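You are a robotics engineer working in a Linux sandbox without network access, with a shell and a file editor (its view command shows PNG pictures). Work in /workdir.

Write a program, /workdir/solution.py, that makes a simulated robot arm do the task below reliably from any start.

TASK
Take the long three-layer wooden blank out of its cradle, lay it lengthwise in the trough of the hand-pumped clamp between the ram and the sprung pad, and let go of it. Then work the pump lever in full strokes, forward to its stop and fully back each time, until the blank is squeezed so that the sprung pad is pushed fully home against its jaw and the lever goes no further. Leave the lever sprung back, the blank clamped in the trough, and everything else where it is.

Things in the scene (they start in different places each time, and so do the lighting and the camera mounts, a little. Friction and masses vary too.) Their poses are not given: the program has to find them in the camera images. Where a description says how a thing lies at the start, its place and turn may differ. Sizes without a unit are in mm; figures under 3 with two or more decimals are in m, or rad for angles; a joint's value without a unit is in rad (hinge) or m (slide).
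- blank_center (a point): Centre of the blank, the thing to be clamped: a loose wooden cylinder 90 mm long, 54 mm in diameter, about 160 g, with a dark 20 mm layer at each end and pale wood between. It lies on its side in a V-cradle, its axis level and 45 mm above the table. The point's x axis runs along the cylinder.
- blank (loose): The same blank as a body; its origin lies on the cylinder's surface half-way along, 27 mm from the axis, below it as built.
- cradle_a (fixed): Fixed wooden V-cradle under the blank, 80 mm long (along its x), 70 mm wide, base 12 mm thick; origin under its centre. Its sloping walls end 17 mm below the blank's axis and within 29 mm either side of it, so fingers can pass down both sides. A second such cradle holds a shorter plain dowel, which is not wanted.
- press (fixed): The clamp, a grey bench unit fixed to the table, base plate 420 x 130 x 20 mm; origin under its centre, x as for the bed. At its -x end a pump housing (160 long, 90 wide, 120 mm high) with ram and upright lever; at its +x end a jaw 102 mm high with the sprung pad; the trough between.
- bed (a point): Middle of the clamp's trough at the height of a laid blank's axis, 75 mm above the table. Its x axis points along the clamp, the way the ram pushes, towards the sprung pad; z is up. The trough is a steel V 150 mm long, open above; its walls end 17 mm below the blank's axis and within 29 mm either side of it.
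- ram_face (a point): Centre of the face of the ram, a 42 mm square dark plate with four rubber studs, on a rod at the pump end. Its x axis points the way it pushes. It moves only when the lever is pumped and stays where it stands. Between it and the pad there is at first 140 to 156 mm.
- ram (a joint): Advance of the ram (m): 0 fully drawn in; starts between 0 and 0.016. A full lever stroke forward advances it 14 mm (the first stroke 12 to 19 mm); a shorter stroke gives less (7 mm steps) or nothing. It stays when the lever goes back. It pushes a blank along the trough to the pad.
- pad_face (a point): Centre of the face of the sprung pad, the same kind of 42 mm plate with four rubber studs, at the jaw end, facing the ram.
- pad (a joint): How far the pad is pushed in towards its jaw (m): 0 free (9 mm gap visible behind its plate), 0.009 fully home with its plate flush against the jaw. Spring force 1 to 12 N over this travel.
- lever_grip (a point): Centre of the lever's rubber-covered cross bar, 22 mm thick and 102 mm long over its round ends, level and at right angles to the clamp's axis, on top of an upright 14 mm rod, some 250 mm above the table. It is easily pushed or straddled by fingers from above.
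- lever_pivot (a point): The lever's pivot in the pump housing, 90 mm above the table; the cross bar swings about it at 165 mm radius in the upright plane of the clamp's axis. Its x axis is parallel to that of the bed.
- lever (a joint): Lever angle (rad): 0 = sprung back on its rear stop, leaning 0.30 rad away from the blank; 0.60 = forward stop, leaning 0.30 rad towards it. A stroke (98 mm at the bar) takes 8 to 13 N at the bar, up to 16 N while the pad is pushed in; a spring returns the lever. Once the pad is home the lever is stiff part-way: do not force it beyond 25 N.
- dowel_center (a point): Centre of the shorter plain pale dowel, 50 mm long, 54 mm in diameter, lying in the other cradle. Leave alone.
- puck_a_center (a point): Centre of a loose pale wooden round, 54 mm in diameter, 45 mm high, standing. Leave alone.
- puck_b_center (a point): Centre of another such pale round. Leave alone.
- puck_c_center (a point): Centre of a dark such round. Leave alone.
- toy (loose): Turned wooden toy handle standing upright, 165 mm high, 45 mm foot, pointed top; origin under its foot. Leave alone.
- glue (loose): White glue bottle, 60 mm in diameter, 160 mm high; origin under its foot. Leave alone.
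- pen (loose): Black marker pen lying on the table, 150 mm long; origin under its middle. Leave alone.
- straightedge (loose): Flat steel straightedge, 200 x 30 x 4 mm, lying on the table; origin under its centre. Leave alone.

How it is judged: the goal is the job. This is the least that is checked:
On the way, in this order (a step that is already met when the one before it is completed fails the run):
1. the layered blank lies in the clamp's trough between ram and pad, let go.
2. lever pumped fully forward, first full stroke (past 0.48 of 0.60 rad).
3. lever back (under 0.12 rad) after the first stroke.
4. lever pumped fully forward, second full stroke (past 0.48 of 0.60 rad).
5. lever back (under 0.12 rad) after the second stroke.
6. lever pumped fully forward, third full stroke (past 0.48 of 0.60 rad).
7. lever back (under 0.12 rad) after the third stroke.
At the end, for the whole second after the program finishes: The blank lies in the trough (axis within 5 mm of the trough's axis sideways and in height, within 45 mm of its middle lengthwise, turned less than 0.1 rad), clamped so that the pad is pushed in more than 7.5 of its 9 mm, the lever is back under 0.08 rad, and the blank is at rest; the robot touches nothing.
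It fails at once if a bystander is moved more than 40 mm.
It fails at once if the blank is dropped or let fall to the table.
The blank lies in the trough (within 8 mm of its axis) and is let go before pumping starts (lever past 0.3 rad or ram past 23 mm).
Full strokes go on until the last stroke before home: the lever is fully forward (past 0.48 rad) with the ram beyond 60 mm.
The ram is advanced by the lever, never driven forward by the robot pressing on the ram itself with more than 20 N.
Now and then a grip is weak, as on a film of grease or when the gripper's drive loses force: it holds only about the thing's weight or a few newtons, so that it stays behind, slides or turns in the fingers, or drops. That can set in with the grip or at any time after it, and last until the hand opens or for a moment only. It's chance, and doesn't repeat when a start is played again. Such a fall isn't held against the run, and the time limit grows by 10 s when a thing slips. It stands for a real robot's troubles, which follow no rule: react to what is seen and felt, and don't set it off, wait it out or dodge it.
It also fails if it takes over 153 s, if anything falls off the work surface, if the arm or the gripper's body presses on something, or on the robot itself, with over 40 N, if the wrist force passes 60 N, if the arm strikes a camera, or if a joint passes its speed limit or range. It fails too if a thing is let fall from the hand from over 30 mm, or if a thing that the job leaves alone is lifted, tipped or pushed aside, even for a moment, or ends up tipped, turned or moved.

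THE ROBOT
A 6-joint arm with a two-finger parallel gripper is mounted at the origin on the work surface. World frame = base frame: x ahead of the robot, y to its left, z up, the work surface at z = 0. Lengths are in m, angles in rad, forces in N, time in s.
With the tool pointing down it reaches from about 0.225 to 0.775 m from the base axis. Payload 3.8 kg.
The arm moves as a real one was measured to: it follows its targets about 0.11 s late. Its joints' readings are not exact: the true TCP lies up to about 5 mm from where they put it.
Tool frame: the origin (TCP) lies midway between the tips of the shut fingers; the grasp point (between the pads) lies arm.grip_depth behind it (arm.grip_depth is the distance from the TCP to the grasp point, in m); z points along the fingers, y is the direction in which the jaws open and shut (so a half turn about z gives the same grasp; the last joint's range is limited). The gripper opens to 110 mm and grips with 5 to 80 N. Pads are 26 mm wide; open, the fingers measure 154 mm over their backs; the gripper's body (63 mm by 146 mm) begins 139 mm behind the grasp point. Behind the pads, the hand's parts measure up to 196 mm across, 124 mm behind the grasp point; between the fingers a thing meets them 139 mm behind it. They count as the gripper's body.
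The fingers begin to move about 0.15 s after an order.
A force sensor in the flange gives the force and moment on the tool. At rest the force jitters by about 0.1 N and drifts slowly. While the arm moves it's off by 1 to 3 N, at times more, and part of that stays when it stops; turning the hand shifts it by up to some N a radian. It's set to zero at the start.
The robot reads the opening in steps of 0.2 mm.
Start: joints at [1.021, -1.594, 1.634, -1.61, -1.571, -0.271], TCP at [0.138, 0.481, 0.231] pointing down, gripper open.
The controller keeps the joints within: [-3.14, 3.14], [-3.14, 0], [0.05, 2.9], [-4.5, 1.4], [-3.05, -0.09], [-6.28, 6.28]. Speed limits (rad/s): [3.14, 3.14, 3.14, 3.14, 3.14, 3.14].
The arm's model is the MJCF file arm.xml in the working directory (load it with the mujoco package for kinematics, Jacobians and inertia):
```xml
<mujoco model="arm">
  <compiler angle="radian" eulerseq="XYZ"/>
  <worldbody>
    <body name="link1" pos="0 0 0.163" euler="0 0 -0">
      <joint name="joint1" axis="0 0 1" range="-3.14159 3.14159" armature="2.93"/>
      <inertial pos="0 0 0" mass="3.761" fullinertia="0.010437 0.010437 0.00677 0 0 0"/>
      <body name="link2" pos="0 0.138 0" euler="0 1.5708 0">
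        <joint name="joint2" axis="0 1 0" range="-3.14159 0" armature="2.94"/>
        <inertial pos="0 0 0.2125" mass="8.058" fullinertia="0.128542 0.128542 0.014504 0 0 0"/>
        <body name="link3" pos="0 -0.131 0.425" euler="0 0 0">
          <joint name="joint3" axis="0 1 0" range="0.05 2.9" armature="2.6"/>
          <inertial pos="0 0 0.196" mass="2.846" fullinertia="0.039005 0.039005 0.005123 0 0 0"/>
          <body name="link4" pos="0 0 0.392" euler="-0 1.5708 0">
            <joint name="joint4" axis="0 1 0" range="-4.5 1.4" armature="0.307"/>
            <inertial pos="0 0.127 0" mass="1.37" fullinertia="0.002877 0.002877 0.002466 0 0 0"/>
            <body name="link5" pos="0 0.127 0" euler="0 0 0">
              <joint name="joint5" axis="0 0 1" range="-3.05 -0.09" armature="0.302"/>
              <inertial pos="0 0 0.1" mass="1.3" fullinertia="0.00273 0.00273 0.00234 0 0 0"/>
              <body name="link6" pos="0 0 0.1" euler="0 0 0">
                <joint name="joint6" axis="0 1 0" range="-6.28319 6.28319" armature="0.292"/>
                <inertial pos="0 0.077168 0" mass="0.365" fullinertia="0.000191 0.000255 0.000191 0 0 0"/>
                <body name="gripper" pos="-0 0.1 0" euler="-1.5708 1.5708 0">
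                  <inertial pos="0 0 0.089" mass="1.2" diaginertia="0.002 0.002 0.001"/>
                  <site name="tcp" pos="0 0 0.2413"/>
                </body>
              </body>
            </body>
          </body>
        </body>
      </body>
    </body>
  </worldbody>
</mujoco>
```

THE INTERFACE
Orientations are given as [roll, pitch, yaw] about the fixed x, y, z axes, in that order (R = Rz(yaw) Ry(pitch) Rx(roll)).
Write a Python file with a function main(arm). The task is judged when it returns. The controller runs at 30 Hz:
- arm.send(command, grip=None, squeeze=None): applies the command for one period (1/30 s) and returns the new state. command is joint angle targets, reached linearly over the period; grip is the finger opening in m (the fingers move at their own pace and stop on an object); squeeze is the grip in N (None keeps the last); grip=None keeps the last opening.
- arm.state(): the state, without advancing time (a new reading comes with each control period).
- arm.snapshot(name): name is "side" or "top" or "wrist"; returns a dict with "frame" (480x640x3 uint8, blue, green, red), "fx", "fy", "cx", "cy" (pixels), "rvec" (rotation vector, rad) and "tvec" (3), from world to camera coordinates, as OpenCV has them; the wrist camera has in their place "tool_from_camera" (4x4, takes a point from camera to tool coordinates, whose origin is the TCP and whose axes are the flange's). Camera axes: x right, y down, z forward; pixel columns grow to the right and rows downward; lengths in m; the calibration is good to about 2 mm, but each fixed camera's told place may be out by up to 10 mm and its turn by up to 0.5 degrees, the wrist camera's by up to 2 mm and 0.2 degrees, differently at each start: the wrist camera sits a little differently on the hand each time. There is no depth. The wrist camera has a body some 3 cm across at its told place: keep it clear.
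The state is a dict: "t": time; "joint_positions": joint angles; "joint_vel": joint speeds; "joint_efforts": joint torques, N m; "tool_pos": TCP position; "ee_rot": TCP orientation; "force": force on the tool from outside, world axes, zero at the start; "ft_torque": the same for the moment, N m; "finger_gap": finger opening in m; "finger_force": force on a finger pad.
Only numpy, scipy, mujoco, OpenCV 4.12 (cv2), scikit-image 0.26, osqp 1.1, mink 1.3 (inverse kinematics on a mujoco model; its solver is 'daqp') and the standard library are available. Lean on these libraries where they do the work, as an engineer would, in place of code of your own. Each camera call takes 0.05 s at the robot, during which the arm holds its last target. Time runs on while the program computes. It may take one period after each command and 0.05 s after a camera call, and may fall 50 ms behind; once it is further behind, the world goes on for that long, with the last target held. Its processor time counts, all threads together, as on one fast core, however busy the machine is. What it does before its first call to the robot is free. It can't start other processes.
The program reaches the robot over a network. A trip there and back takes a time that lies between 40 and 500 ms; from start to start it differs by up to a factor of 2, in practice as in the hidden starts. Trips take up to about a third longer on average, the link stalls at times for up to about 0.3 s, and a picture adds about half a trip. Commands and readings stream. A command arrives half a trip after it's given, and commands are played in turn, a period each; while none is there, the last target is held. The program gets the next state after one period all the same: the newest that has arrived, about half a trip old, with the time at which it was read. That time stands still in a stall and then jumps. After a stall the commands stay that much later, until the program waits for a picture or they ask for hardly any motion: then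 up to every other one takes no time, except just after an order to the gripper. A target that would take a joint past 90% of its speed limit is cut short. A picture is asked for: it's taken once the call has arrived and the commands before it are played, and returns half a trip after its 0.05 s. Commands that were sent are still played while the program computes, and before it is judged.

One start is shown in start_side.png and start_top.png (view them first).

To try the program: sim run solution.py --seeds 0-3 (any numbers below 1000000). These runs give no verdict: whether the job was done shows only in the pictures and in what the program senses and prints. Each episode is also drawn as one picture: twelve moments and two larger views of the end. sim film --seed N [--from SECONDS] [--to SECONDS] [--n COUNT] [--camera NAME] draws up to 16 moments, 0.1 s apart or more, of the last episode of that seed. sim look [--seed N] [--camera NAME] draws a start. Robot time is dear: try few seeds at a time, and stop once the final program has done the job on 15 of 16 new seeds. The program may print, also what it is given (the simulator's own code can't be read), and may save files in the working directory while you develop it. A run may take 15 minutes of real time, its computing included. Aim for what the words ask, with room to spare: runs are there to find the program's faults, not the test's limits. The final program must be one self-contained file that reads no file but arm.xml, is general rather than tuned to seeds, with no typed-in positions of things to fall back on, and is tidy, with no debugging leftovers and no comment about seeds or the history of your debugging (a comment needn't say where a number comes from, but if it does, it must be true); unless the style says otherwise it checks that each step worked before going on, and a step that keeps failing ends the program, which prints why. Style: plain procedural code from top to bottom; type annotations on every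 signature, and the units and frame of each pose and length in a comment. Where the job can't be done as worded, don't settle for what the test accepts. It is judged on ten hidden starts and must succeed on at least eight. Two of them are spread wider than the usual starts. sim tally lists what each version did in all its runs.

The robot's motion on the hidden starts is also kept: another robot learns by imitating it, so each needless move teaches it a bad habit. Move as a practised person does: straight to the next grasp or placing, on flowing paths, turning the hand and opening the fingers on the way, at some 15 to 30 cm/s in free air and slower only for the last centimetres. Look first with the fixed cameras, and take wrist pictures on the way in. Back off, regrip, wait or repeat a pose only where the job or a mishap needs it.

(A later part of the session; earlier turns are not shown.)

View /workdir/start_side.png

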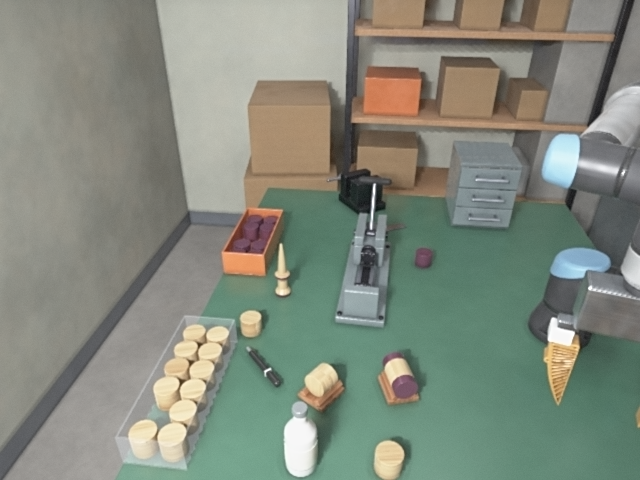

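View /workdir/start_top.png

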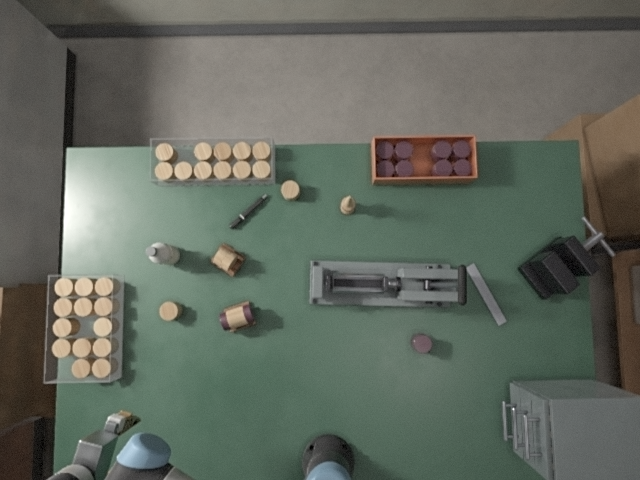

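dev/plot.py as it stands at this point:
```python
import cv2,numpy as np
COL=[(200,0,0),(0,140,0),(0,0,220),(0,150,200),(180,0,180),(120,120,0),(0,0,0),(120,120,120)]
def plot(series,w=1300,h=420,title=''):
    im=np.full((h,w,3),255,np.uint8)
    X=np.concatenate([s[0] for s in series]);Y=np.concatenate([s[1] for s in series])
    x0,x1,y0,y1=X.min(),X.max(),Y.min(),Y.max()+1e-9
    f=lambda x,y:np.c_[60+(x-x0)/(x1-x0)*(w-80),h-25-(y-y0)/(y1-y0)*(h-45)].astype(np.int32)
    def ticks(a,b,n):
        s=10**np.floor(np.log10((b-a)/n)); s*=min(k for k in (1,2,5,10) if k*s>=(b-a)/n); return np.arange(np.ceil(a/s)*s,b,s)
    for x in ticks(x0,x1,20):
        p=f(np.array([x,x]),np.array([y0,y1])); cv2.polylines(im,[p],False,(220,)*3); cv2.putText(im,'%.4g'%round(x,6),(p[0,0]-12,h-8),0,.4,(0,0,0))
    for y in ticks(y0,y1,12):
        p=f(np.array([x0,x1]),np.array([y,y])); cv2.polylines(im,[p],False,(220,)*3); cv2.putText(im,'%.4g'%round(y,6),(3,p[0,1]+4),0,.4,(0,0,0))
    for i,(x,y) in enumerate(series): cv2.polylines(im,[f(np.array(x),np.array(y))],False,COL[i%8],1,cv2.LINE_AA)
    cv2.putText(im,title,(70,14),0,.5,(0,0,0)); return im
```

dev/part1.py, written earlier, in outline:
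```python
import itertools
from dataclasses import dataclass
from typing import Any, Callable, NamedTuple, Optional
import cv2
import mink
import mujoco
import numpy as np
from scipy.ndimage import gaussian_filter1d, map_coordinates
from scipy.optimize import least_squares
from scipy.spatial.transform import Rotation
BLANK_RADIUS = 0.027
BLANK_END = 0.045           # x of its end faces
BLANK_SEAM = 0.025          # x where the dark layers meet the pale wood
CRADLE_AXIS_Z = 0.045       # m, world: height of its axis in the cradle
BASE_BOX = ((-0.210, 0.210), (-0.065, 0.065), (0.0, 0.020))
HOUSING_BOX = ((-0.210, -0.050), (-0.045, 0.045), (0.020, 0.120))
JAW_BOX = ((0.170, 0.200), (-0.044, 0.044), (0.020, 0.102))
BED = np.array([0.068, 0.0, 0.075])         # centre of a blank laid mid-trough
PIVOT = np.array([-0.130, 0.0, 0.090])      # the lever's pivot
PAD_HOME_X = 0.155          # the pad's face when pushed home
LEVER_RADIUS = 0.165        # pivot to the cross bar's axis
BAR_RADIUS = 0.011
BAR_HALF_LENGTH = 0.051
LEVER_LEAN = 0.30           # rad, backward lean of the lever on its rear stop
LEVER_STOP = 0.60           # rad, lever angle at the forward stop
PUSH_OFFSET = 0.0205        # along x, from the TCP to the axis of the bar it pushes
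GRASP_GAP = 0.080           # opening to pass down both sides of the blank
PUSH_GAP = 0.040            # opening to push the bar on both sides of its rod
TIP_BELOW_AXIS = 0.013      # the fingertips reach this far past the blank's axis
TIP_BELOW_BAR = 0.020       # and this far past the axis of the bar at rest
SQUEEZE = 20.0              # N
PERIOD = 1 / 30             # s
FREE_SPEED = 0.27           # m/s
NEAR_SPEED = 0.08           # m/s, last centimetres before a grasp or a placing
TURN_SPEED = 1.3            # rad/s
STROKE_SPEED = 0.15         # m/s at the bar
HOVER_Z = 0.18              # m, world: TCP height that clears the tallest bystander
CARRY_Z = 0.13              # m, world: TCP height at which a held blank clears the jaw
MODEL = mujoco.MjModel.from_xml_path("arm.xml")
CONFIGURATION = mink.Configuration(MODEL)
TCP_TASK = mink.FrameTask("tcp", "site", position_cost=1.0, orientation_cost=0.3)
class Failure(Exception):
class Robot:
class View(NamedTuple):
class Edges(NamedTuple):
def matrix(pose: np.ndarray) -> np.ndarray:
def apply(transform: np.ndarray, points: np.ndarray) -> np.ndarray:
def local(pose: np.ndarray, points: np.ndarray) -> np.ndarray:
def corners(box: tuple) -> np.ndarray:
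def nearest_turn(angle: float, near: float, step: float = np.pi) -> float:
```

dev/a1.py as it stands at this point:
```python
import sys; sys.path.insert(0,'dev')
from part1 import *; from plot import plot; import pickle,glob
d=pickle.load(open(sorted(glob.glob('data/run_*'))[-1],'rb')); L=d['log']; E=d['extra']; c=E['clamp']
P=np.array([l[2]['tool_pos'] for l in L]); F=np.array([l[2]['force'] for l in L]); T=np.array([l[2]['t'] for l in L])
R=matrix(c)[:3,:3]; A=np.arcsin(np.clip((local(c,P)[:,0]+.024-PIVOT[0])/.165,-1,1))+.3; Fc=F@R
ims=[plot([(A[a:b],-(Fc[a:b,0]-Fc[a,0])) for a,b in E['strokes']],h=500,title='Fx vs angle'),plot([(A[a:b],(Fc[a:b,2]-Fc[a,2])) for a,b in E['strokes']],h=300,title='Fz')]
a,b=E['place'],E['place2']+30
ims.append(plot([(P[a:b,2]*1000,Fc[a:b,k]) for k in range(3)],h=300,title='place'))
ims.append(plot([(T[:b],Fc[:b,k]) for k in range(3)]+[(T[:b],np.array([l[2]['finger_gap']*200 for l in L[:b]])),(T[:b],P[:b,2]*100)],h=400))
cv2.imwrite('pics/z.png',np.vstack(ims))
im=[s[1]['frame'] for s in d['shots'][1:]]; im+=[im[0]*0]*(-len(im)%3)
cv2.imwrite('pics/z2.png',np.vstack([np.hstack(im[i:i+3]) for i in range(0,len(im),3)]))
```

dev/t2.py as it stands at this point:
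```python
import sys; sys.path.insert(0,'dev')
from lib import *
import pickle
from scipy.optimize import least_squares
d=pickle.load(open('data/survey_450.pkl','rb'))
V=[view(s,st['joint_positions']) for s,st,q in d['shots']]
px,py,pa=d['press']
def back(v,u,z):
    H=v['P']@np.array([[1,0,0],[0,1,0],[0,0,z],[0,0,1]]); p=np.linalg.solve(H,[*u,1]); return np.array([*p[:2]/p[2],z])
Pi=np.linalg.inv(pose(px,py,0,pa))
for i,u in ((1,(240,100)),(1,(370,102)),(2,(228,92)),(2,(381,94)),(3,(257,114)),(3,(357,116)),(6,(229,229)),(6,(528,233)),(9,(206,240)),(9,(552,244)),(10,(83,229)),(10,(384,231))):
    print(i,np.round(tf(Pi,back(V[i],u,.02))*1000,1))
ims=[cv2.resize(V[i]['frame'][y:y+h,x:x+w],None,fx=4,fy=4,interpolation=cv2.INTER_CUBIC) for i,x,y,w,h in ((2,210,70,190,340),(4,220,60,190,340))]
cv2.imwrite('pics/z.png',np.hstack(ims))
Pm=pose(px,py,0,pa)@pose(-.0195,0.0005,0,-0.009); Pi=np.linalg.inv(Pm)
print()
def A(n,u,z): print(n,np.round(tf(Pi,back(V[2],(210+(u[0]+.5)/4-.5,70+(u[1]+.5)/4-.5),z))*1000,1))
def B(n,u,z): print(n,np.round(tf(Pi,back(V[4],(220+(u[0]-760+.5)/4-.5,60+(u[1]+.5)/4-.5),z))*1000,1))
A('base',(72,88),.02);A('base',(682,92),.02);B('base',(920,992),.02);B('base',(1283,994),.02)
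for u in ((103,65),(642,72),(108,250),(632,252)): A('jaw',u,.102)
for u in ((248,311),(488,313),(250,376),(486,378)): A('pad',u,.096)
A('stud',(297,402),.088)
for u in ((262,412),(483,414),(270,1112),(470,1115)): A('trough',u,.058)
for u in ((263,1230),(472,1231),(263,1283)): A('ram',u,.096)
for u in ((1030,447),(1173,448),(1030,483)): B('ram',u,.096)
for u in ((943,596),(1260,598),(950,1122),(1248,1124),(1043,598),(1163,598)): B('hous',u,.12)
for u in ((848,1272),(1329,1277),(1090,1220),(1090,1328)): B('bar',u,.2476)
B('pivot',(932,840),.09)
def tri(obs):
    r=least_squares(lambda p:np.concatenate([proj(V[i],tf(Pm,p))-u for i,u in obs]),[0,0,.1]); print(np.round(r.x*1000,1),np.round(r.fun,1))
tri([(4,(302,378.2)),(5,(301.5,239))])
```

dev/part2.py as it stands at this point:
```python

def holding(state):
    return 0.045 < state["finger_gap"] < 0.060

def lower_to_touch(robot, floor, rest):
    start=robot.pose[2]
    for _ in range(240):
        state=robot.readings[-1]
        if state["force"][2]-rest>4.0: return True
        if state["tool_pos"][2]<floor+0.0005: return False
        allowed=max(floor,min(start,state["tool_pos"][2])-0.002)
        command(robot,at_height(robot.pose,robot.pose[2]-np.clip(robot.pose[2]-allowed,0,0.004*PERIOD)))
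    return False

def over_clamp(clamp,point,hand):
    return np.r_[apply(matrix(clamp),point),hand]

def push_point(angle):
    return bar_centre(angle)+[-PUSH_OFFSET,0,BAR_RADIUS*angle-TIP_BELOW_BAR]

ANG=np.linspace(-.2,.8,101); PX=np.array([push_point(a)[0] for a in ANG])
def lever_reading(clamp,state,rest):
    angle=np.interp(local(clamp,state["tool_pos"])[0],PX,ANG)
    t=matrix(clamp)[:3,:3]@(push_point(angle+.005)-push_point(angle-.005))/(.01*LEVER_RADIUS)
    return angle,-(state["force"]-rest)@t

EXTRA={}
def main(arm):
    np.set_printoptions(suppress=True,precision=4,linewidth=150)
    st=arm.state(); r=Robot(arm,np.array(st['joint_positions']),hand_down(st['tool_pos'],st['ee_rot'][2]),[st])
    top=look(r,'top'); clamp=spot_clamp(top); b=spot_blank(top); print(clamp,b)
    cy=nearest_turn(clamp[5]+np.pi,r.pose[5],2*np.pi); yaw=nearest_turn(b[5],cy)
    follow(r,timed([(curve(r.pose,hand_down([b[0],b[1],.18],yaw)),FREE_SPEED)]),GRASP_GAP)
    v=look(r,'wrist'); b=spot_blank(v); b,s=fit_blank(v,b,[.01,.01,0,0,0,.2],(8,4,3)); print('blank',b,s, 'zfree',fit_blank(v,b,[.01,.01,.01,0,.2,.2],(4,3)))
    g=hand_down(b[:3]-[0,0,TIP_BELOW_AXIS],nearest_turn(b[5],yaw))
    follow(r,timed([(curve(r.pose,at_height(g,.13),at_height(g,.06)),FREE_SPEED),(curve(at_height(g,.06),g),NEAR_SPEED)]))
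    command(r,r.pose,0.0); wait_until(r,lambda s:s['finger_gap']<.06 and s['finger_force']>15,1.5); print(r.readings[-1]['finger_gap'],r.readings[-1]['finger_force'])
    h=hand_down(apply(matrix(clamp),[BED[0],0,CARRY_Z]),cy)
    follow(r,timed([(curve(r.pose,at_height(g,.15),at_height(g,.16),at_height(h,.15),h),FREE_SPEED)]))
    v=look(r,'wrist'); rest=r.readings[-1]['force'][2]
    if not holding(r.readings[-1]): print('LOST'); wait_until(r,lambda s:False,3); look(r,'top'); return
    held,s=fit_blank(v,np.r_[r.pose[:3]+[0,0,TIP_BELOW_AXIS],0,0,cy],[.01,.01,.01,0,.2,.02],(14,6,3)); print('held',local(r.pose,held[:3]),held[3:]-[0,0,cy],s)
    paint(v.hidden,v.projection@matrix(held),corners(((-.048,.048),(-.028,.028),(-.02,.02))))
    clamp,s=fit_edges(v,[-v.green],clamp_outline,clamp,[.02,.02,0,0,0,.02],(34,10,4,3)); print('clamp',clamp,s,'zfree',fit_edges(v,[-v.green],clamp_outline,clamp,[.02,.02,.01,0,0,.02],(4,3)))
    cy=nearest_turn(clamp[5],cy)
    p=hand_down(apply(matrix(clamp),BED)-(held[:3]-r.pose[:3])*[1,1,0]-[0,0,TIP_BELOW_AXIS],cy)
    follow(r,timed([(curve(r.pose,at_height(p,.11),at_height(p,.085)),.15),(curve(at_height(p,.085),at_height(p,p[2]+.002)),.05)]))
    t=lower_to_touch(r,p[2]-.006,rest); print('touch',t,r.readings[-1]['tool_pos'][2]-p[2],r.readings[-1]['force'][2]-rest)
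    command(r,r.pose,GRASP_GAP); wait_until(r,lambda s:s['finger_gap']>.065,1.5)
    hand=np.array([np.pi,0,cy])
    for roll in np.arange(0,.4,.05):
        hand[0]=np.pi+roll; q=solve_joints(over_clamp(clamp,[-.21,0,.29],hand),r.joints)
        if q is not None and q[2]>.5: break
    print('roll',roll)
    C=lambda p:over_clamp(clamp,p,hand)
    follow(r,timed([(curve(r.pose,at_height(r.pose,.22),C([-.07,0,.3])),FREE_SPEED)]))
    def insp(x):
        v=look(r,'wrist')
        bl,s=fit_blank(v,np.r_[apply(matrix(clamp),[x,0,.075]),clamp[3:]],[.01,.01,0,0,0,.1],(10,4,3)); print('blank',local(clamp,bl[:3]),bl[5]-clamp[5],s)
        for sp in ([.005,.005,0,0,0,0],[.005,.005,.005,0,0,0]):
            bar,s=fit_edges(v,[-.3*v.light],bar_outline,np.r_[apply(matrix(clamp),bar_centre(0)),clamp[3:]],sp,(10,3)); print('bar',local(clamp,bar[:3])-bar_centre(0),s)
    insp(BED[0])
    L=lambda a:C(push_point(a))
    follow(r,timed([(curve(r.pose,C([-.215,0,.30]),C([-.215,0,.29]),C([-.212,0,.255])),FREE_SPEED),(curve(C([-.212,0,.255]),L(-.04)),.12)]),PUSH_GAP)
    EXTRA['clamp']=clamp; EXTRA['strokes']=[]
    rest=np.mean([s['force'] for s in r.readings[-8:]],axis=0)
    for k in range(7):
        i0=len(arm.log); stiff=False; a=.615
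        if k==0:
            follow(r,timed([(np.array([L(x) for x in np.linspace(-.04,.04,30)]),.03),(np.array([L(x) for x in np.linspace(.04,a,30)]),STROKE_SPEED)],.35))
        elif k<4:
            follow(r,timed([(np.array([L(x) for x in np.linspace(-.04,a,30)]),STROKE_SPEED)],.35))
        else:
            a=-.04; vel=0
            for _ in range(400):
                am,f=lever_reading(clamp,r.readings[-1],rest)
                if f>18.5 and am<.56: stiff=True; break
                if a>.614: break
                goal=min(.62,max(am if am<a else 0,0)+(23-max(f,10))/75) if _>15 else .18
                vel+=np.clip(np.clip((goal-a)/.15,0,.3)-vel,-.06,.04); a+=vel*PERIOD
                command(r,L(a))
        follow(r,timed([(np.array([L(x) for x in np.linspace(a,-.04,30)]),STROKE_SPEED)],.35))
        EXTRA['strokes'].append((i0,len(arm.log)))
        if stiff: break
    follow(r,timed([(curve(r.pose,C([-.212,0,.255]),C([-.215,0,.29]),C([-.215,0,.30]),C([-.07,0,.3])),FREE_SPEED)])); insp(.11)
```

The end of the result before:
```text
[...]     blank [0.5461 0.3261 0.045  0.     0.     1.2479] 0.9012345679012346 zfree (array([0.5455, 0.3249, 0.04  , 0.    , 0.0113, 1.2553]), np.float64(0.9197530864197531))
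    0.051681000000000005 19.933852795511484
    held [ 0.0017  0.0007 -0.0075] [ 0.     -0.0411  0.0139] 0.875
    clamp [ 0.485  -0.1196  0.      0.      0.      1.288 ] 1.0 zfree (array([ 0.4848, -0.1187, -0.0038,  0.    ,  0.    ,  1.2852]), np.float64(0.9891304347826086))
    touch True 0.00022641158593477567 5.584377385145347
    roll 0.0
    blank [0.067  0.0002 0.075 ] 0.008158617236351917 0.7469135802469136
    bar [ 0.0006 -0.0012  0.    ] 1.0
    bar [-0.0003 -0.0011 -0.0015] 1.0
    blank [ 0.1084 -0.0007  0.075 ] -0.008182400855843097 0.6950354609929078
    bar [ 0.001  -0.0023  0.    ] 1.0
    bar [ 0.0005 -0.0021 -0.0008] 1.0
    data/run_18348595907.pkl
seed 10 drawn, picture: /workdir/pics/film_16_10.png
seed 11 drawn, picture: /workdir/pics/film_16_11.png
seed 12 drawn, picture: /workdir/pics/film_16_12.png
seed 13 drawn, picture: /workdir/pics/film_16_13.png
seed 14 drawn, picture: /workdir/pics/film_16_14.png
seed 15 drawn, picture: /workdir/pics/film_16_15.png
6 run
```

```bash
cd /workdir; cat > dev/a3.py <<'E'
import sys; sys.path.insert(0,'dev')
exec(open('dev/part1.py').read()+open('dev/part2.py').read())
from plot import plot; import pickle,glob
ims=[];pics=[]
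for f in sorted(glob.glob('data/run_*'))[-6:]:
    d=pickle.load(open(f,'rb')); L=d['log']; E=d['extra']; c=E['clamp']
    a0=E['strokes'][0][0]; rest=np.mean([l[2]['force'] for l in L[a0-8:a0]],axis=0)
    X=np.array([lever_reading(c,l[2],rest) for l in L]); Fz=np.array([l[2]['force'][2]-rest[2] for l in L])
    ims.append(np.hstack([plot([(X[a+14:b+14,0],X[a+14:b+14,1]) for a,b in E['strokes']],w=1100,h=320,title=f),plot([(X[a+14:b+14,0],Fz[a+14:b+14]) for a,b in E['strokes']],w=600,h=320)]))
    pics.append(np.hstack([s[1]['frame'][:400,140:480] for s in d['shots'][1:]]))
cv2.imwrite('pics/z.png',np.vstack(ims)); cv2.imwrite('pics/z2.png',np.vstack(pics[:5]))
E
python dev/a3.py
```

View /workdir/pics/z.png

View /workdir/pics/z2.png

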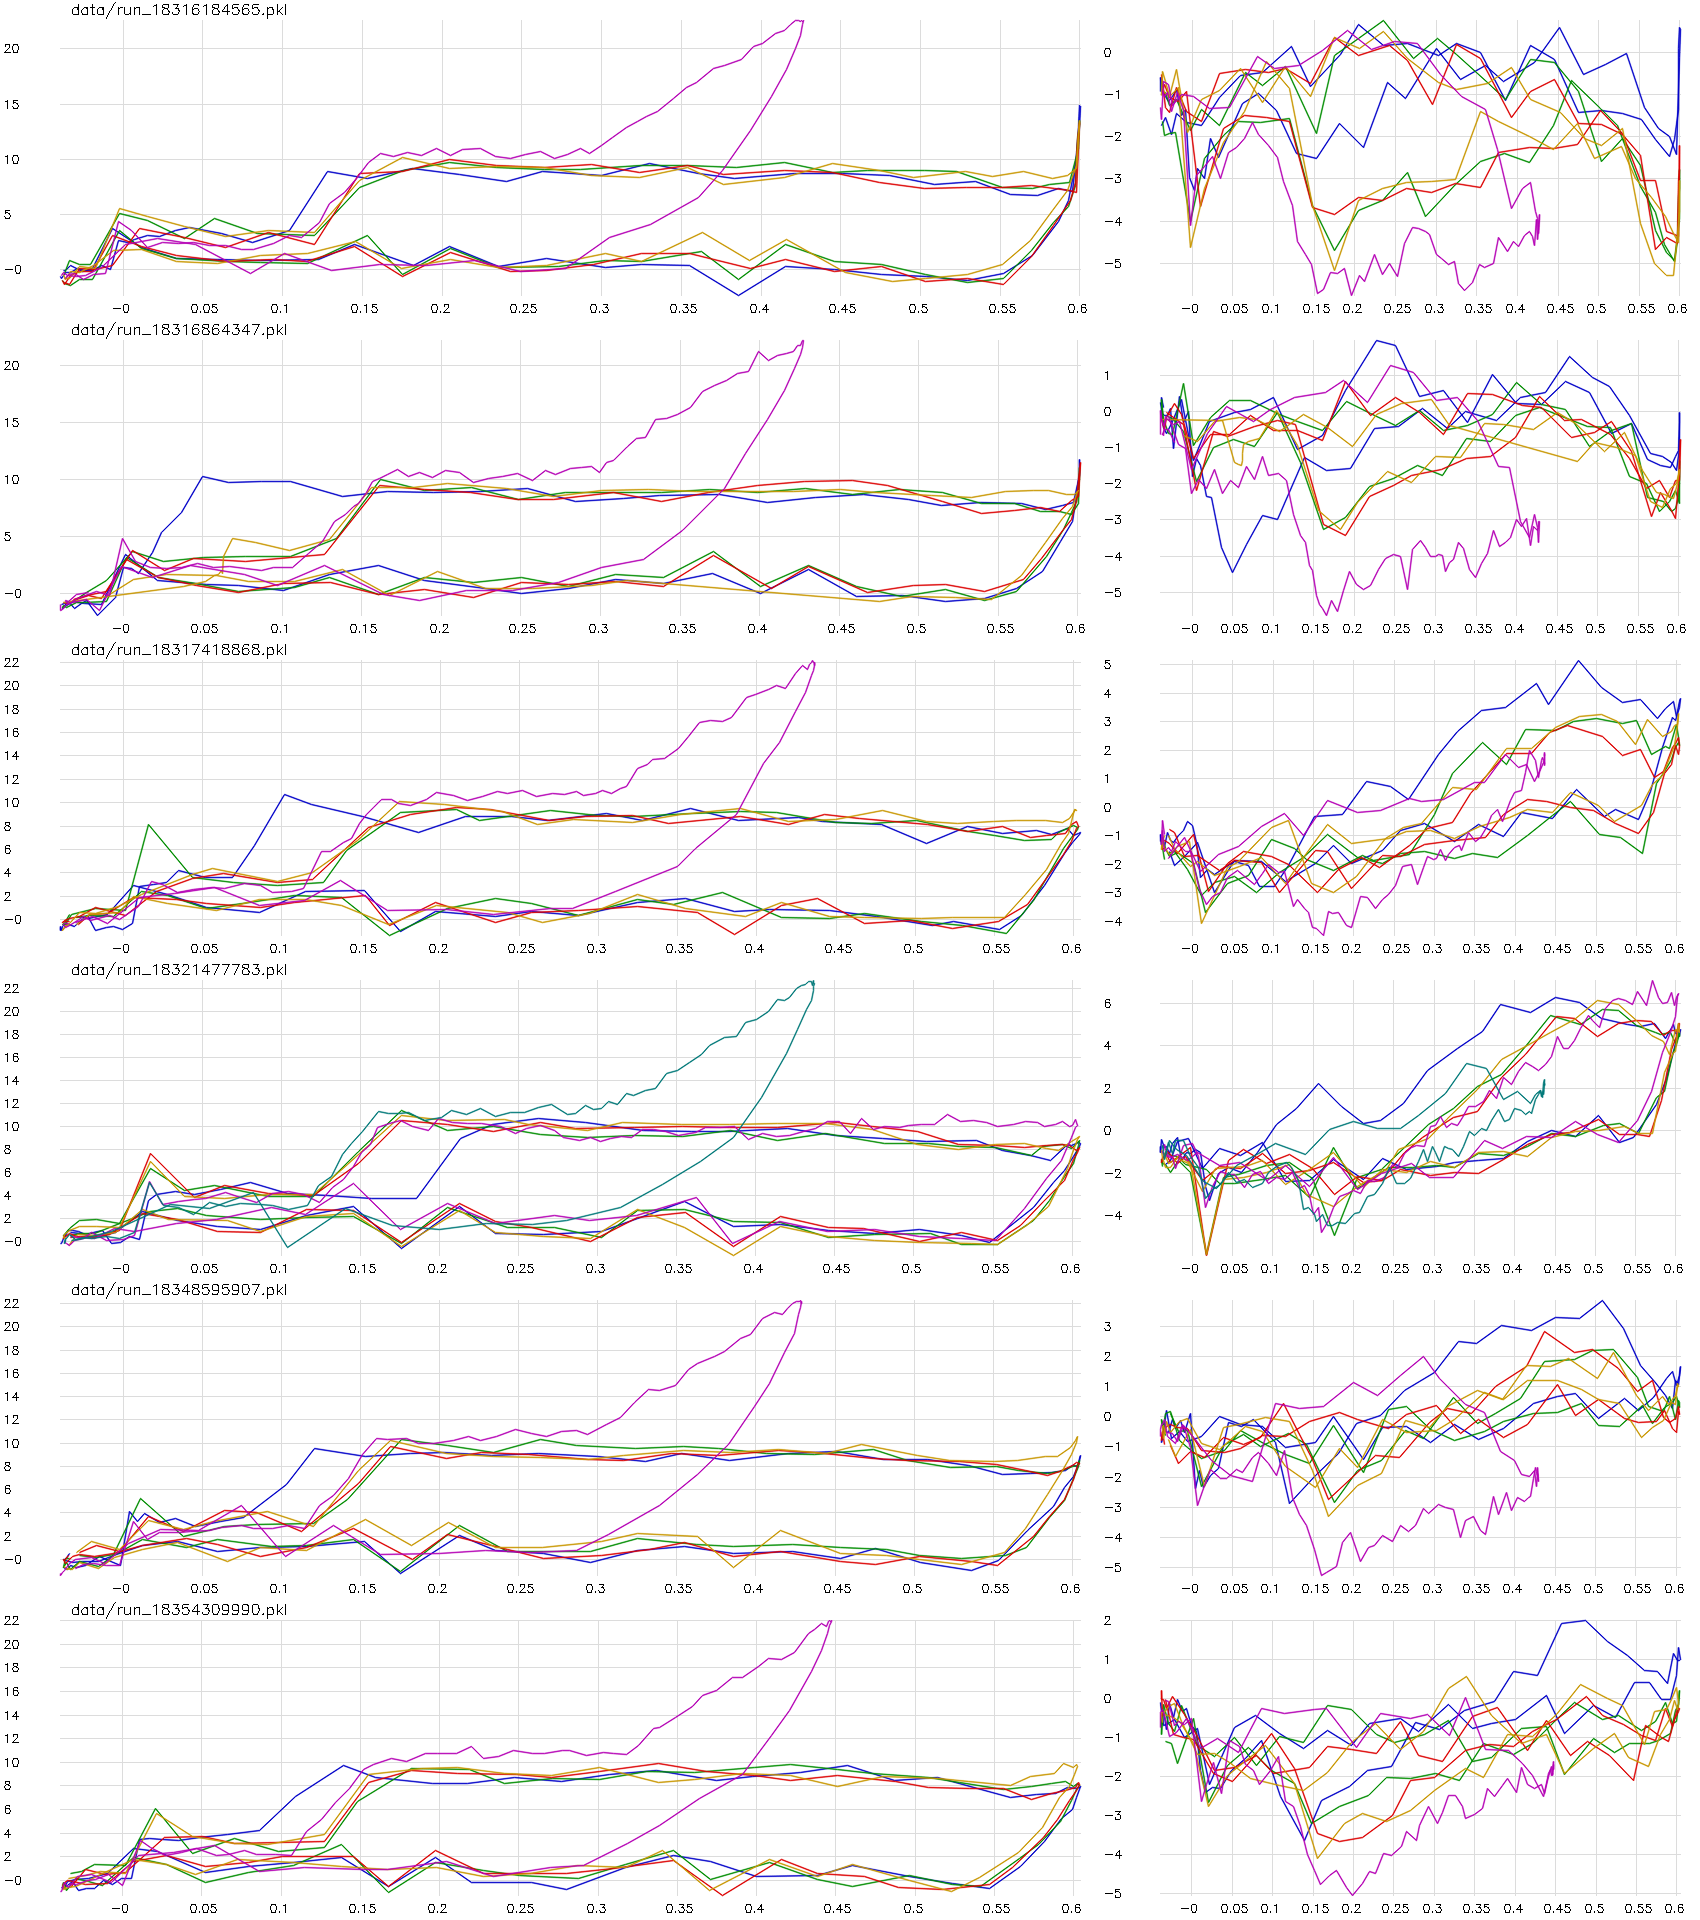

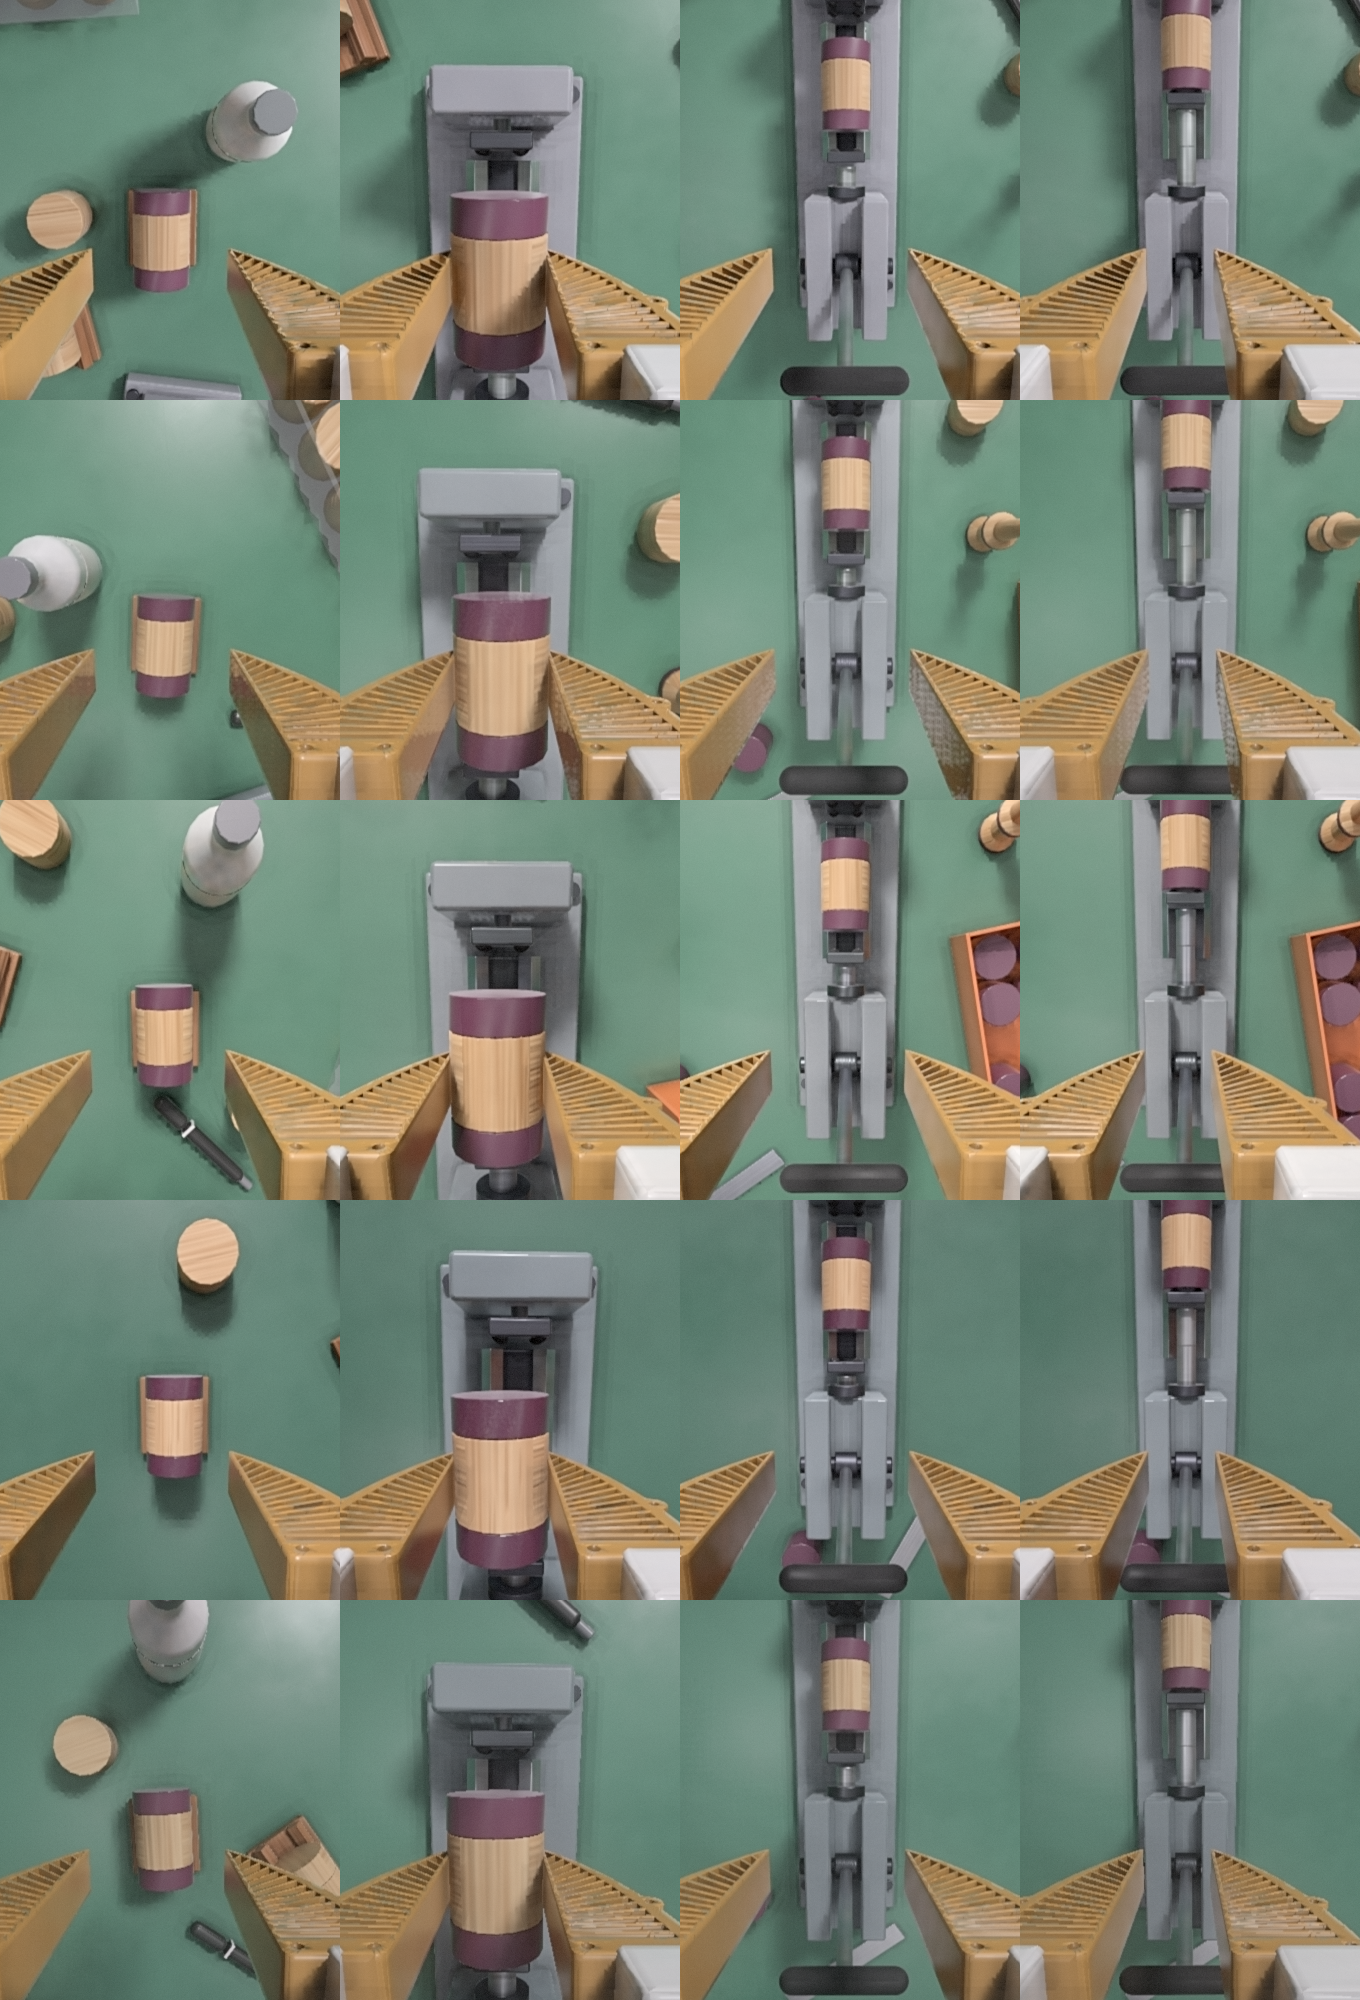

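```bash
cd /workdir; python - <<'E'
s=open('dev/part2.py').read()
a=s.index("    follow(r,timed([(curve(r.pose,at_height(g,.15)")
s=s[:a]+'''    path=timed([(curve(r.pose,at_height(g,.15),at_height(g,.16),at_height(h,.15),h),FREE_SPEED)])
    k=int(len(path)*(0.12+0.75*((b[0]*1e4)%1))); print('drop at',k,len(path),local(clamp,path[min(k+2,len(path)-1),:3]))
    for i,p in enumerate(path): command(r,p,.06 if i==k else None)
    follow(r,timed([(curve(r.pose,at_height(r.pose,.2)),.2)]),.08)
    look(r,'wrist'); follow(r,timed([(curve(r.pose,hand_down(st['tool_pos'],st['ee_rot'][2])),.3)])); look(r,'top'); wait_until(r,lambda s:False,2); look(r,'top')
'''
open('dev/x.py','w').write(open('dev/part1.py').read()+s+open('dev/wrap.py').read())
E
mkdir -p data/ok; mv data/run_* data/ok/; sim run dev/x.py --seeds 20-27 | grep -E "seed|drop|data|Err"
cat > dev/a4.py <<'E'
import pickle,glob,cv2,numpy as np
ims=[]
for f in sorted(glob.glob('data/run_*')):
    d=pickle.load(open(f,'rb')); S=d['shots']; print(f,len(S))
    ims.append(np.hstack([cv2.resize(S[-3][1]['frame'],(320,240))]+[S[i][1]['frame'][150:390,100:500] for i in (0,-2,-1)]))
cv2.imwrite('pics/z.png',np.vstack(ims))
E
python dev/a4.py
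```

View /workdir/pics/z.png

```text
seed 20: ran (15.8 s, 0.5 s of it while the program computed)
    drop at 7 61 [0.3758 0.1526 0.0642]
    data/run_18479256403.pkl
seed 21: ran (17.76 s, 0.49 s of it while the program computed)
    drop at 22 61 [0.3176 0.0512 0.1422]
    data/run_18478611384.pkl
seed 22: ran (17.21 s, 0.51 s of it while the program computed)
    drop at 12 73 [0.512  0.029  0.1027]
    data/run_18479104322.pkl
seed 23: ran (18.84 s, 0.52 s of it while the program computed)
    drop at 59 76 [0.1284 0.0219 0.1411]
    data/run_18481102780.pkl
seed 24: ran (17.0 s, 0.49 s of it while the program computed)
    drop at 50 69 [0.1433 0.0096 0.1429]
    data/run_18493818775.pkl
seed 25: ran (16.57 s, 0.53 s of it while the program computed)
    drop at 45 65 [ 0.156  -0.0216  0.1444]
    data/run_18494476010.pkl
seed 26: ran (17.58 s, 0.52 s of it while the program computed)
    drop at 25 73 [ 0.4017 -0.0365  0.1428]
    data/run_18495083512.pkl
seed 27: ran (17.88 s, 0.54 s of it while the program computed)
    drop at 33 58 [ 0.1884 -0.0644  0.1474]
    data/run_18496737289.pkl
seed 20 drawn, picture: /workdir/pics/film_24_20.png
seed 21 drawn, picture: /workdir/pics/film_24_21.png
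seed 22 drawn, picture: /workdir/pics/film_24_22.png
seed 23 drawn, picture: /workdir/pics/film_24_23.png
seed 24 drawn, picture: /workdir/pics/film_24_24.png
seed 25 drawn, picture: /workdir/pics/film_24_25.png
seed 26 drawn, picture: /workdir/pics/film_24_26.png
seed 27 drawn, picture: /workdir/pics/film_24_27.png
data/run_18478611384.pkl 5
data/run_18479104322.pkl 5
data/run_18479256403.pkl 5
data/run_18481102780.pkl 5
data/run_18493818775.pkl 5
data/run_18494476010.pkl 5
data/run_18495083512.pkl 5
data/run_18496737289.pkl 5
```

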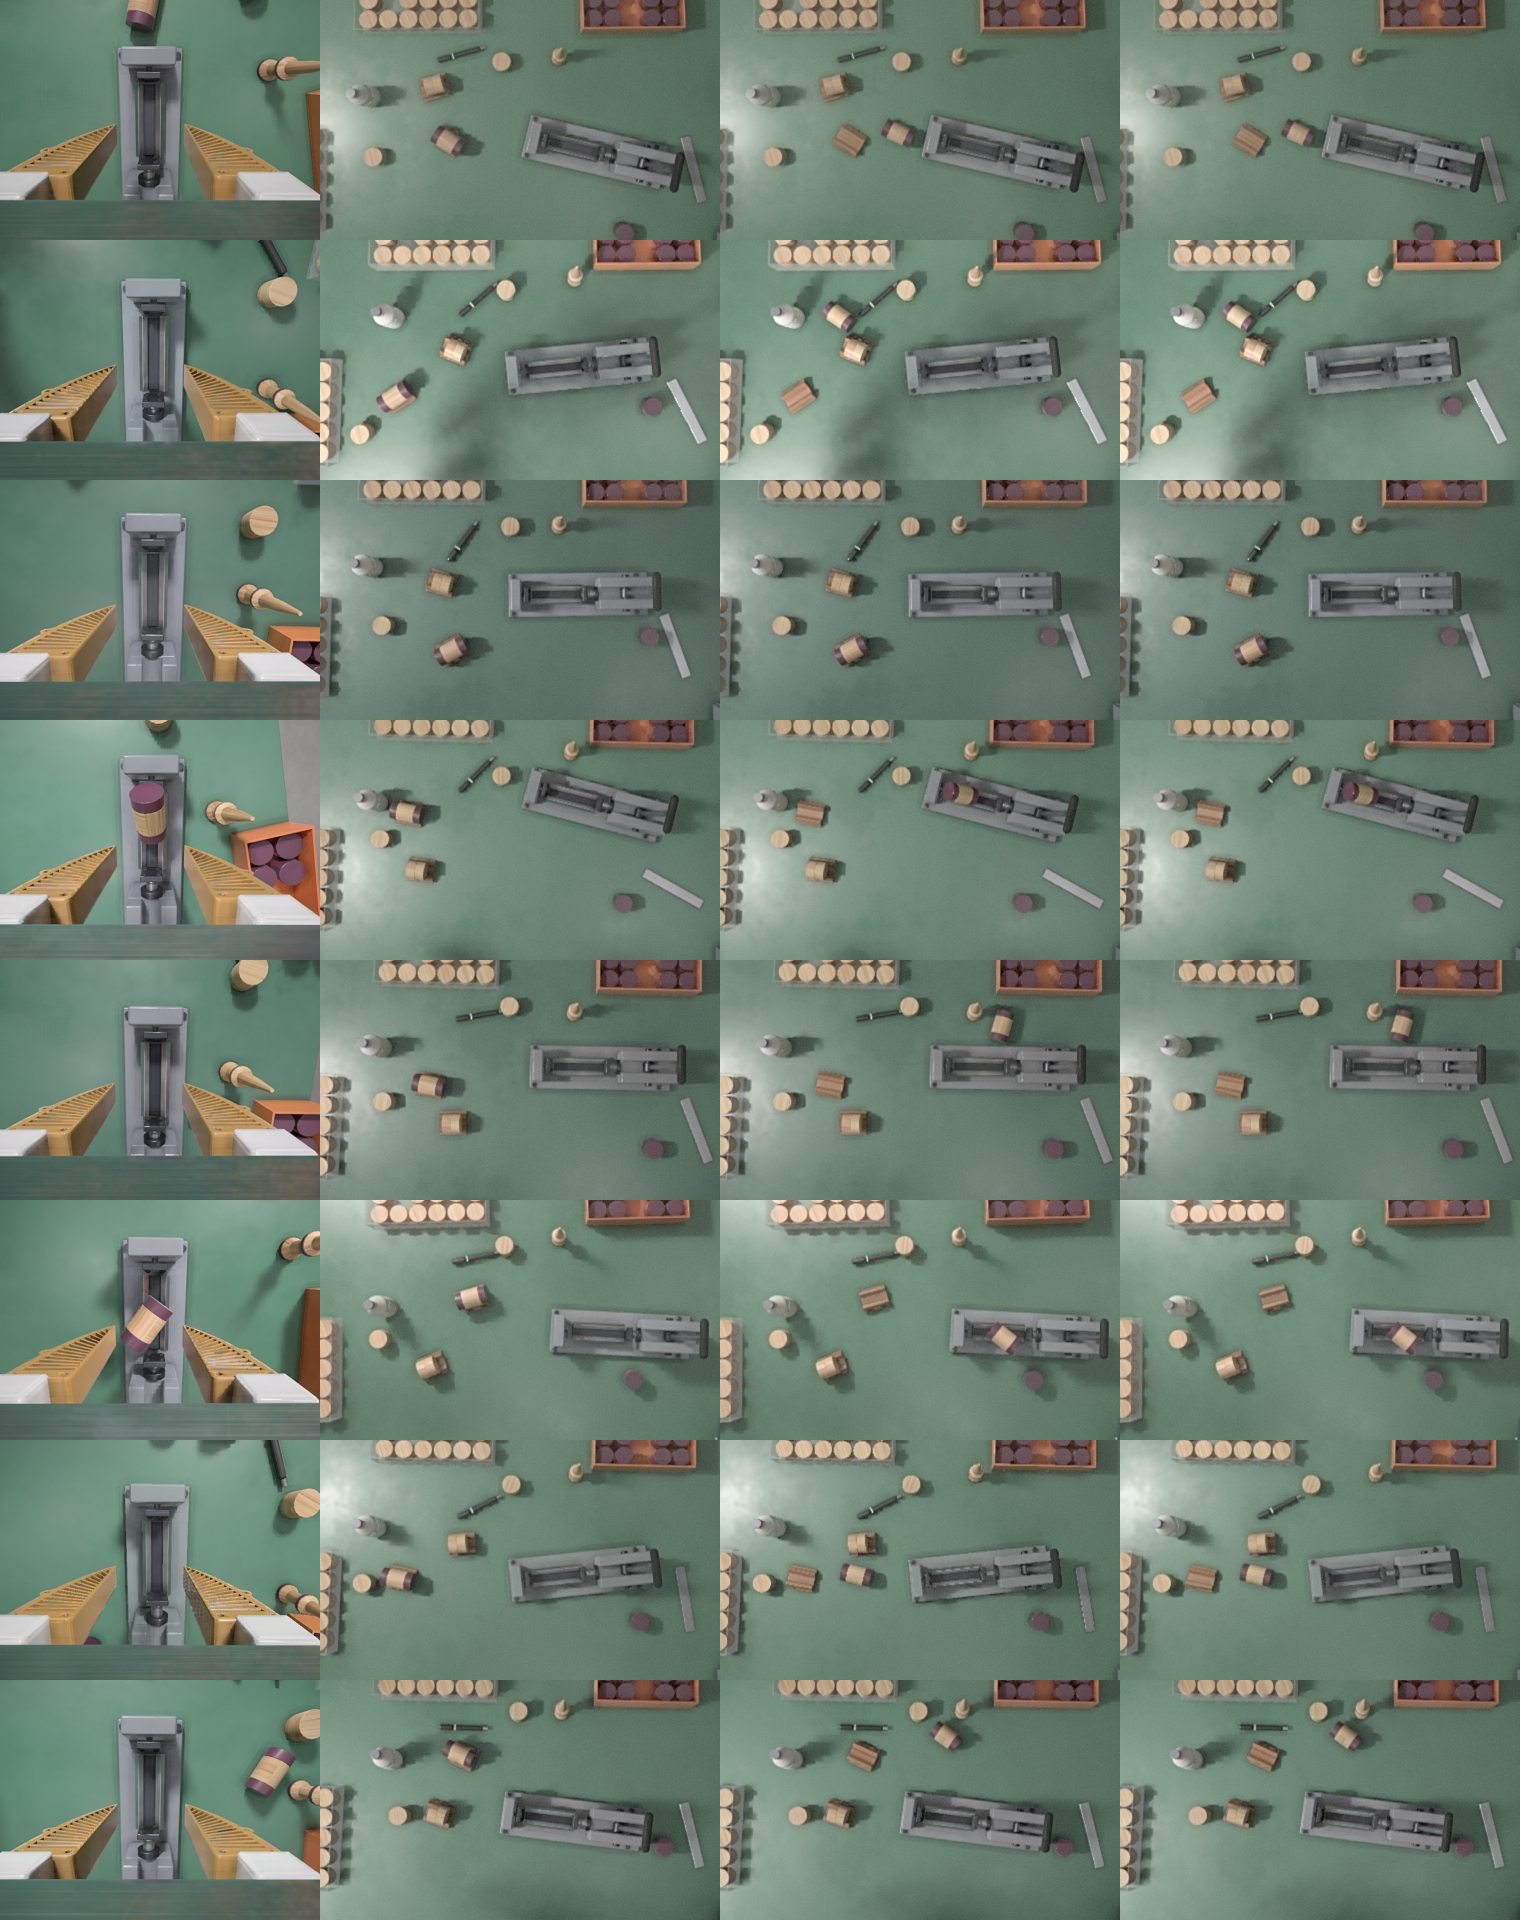

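```bash
cd /workdir; mkdir -p data/drop; mv data/run_* data/drop; cat > dev/a5.py <<'E'
import sys; sys.path.insert(0,'dev')
from part1 import *; import pickle,glob
np.set_printoptions(suppress=True,precision=1,linewidth=170)
def cues(v,k):
    purple = -v.green - 0.5 * np.maximum(v.warm - 0.2, 0); lin=np.exp(v.light)/250
    if k==0: return [purple,-.3*v.light,.3*v.light]
    if k==1: return [purple,-lin,lin]
    if k==2: return [purple*lin*3,-lin,lin]
    if k==3: return [-v.green*lin*3,-lin,lin]
R={k:[] for k in range(4)}; ims=[]
for f in sorted(glob.glob('data/ok/run_*'))+sorted(glob.glob('data/drop/run_*')):
    d=pickle.load(open(f,'rb')); V=[]
    for n,s,st,k in d['shots'][1:4]:
        tool=np.r_[st['tool_pos'],st['ee_rot']]; V.append((make_view(s,tool,st['finger_gap']),tool))
    b=spot_blank(V[0][0])
    for k in range(4):
        v=V[0][0]; p,s=fit_edges(v,cues(v,k),blank_outline,b,[.01,.01,.02,0,.3,.2],(8,4,3)); row=[p[2]*1e3,p[4]*100,s*100]
        if 'ok' in f:
            v,t=V[1]; p,s=fit_edges(v,cues(v,k),blank_outline,np.r_[t[:3]+[0,0,.013],0,0,t[5]],[.01,.01,.01,0,.3,.02],(14,6,3)); row+=[*local(t,p[:3])*1e3,p[4]*100,s*100]
            c=d['extra']['clamp']; v=V[2][0]; p,s=fit_edges(v,cues(v,k),blank_outline,np.r_[apply(matrix(c),BED),c[3:]],[.01,.01,.02,0,.3,.2],(8,4,3)); row+=[p[2]*1e3,p[4]*100,s*100]
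        else: row+=[np.nan]*8
        R[k].append(row)
for k in R: print(k,np.nanmean(R[k],0),np.nanstd(R[k],0))
print(np.array(R[2]))
E
python dev/a5.py
```

```text
0 [39.   1.8 93.7  2.1 -1.3 -6.9 -4.  87.2 65.6 -2.8 85.1] [3.4 3.4 4.3 0.6 1.1 1.3 0.9 1.8 2.6 1.9 6.5]
1 [37.7  2.4 94.7  2.  -1.1 -6.8 -3.6 85.2 64.4 -2.6 85.7] [3.5 3.4 3.  0.5 1.  1.3 1.1 3.8 2.7 1.9 4.7]
2 [40.2  1.3 94.8  2.  -1.3 -7.1 -4.  86.4 65.8 -2.7 91.1] [3.2 2.8 5.7 0.7 1.2 0.6 1.6 3.3 2.4 2.  4.7]
3 [42.3 -0.7 88.3  2.2 -1.4 -6.8 -4.4 87.2 65.6 -2.8 91.1] [5.4 5.  4.7 0.7 1.2 0.3 1.4 2.3 2.7 2.1 5. ]
[[42.  -1.5 98.8  1.8 -0.4 -7.1 -3.7 86.5 70.1  1.  92. ]
 [45.1 -1.8 99.4  3.2 -1.5 -6.3 -6.7 89.3 67.9 -1.5 82.7]
 [34.9  6.4 96.3  2.6 -3.2 -7.7 -3.5 86.5 64.3 -4.6 88.3]
 [33.7  7.2 96.9  0.7  0.1 -6.6 -2.  81.  64.  -4.2 99.4]
 [45.5 -3.7 75.9  1.6 -2.3 -7.  -2.8 82.7 64.9 -3.2 91.4]
 [41.3  1.2 93.8  2.2  0.3 -6.8 -5.9 91.3 62.6 -5.  90.7]
 [42.2 -0.9 93.2  1.9 -1.8 -8.1 -3.2 87.3 67.2 -1.6 93.2]
 [39.6  1.  91.4  nan  nan  nan  nan  nan  nan  nan  nan]
 [40.1  1.4 97.5  nan  nan  nan  nan  nan  nan  nan  nan]
 [41.8  0.7 93.2  nan  nan  nan  nan  nan  nan  nan  nan]
 [40.4  2.1 96.3  nan  nan  nan  nan  nan  nan  nan  nan]
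 [36.8  2.6 98.8  nan  nan  nan  nan  nan  nan  nan  nan]
 [42.1 -0.1 98.8  nan  nan  nan  nan  nan  nan  nan  nan]
 [38.8  3.5 99.4  nan  nan  nan  nan  nan  nan  nan  nan]
 [39.5  1.3 92.6  nan  nan  nan  nan  nan  nan  nan  nan]]
```

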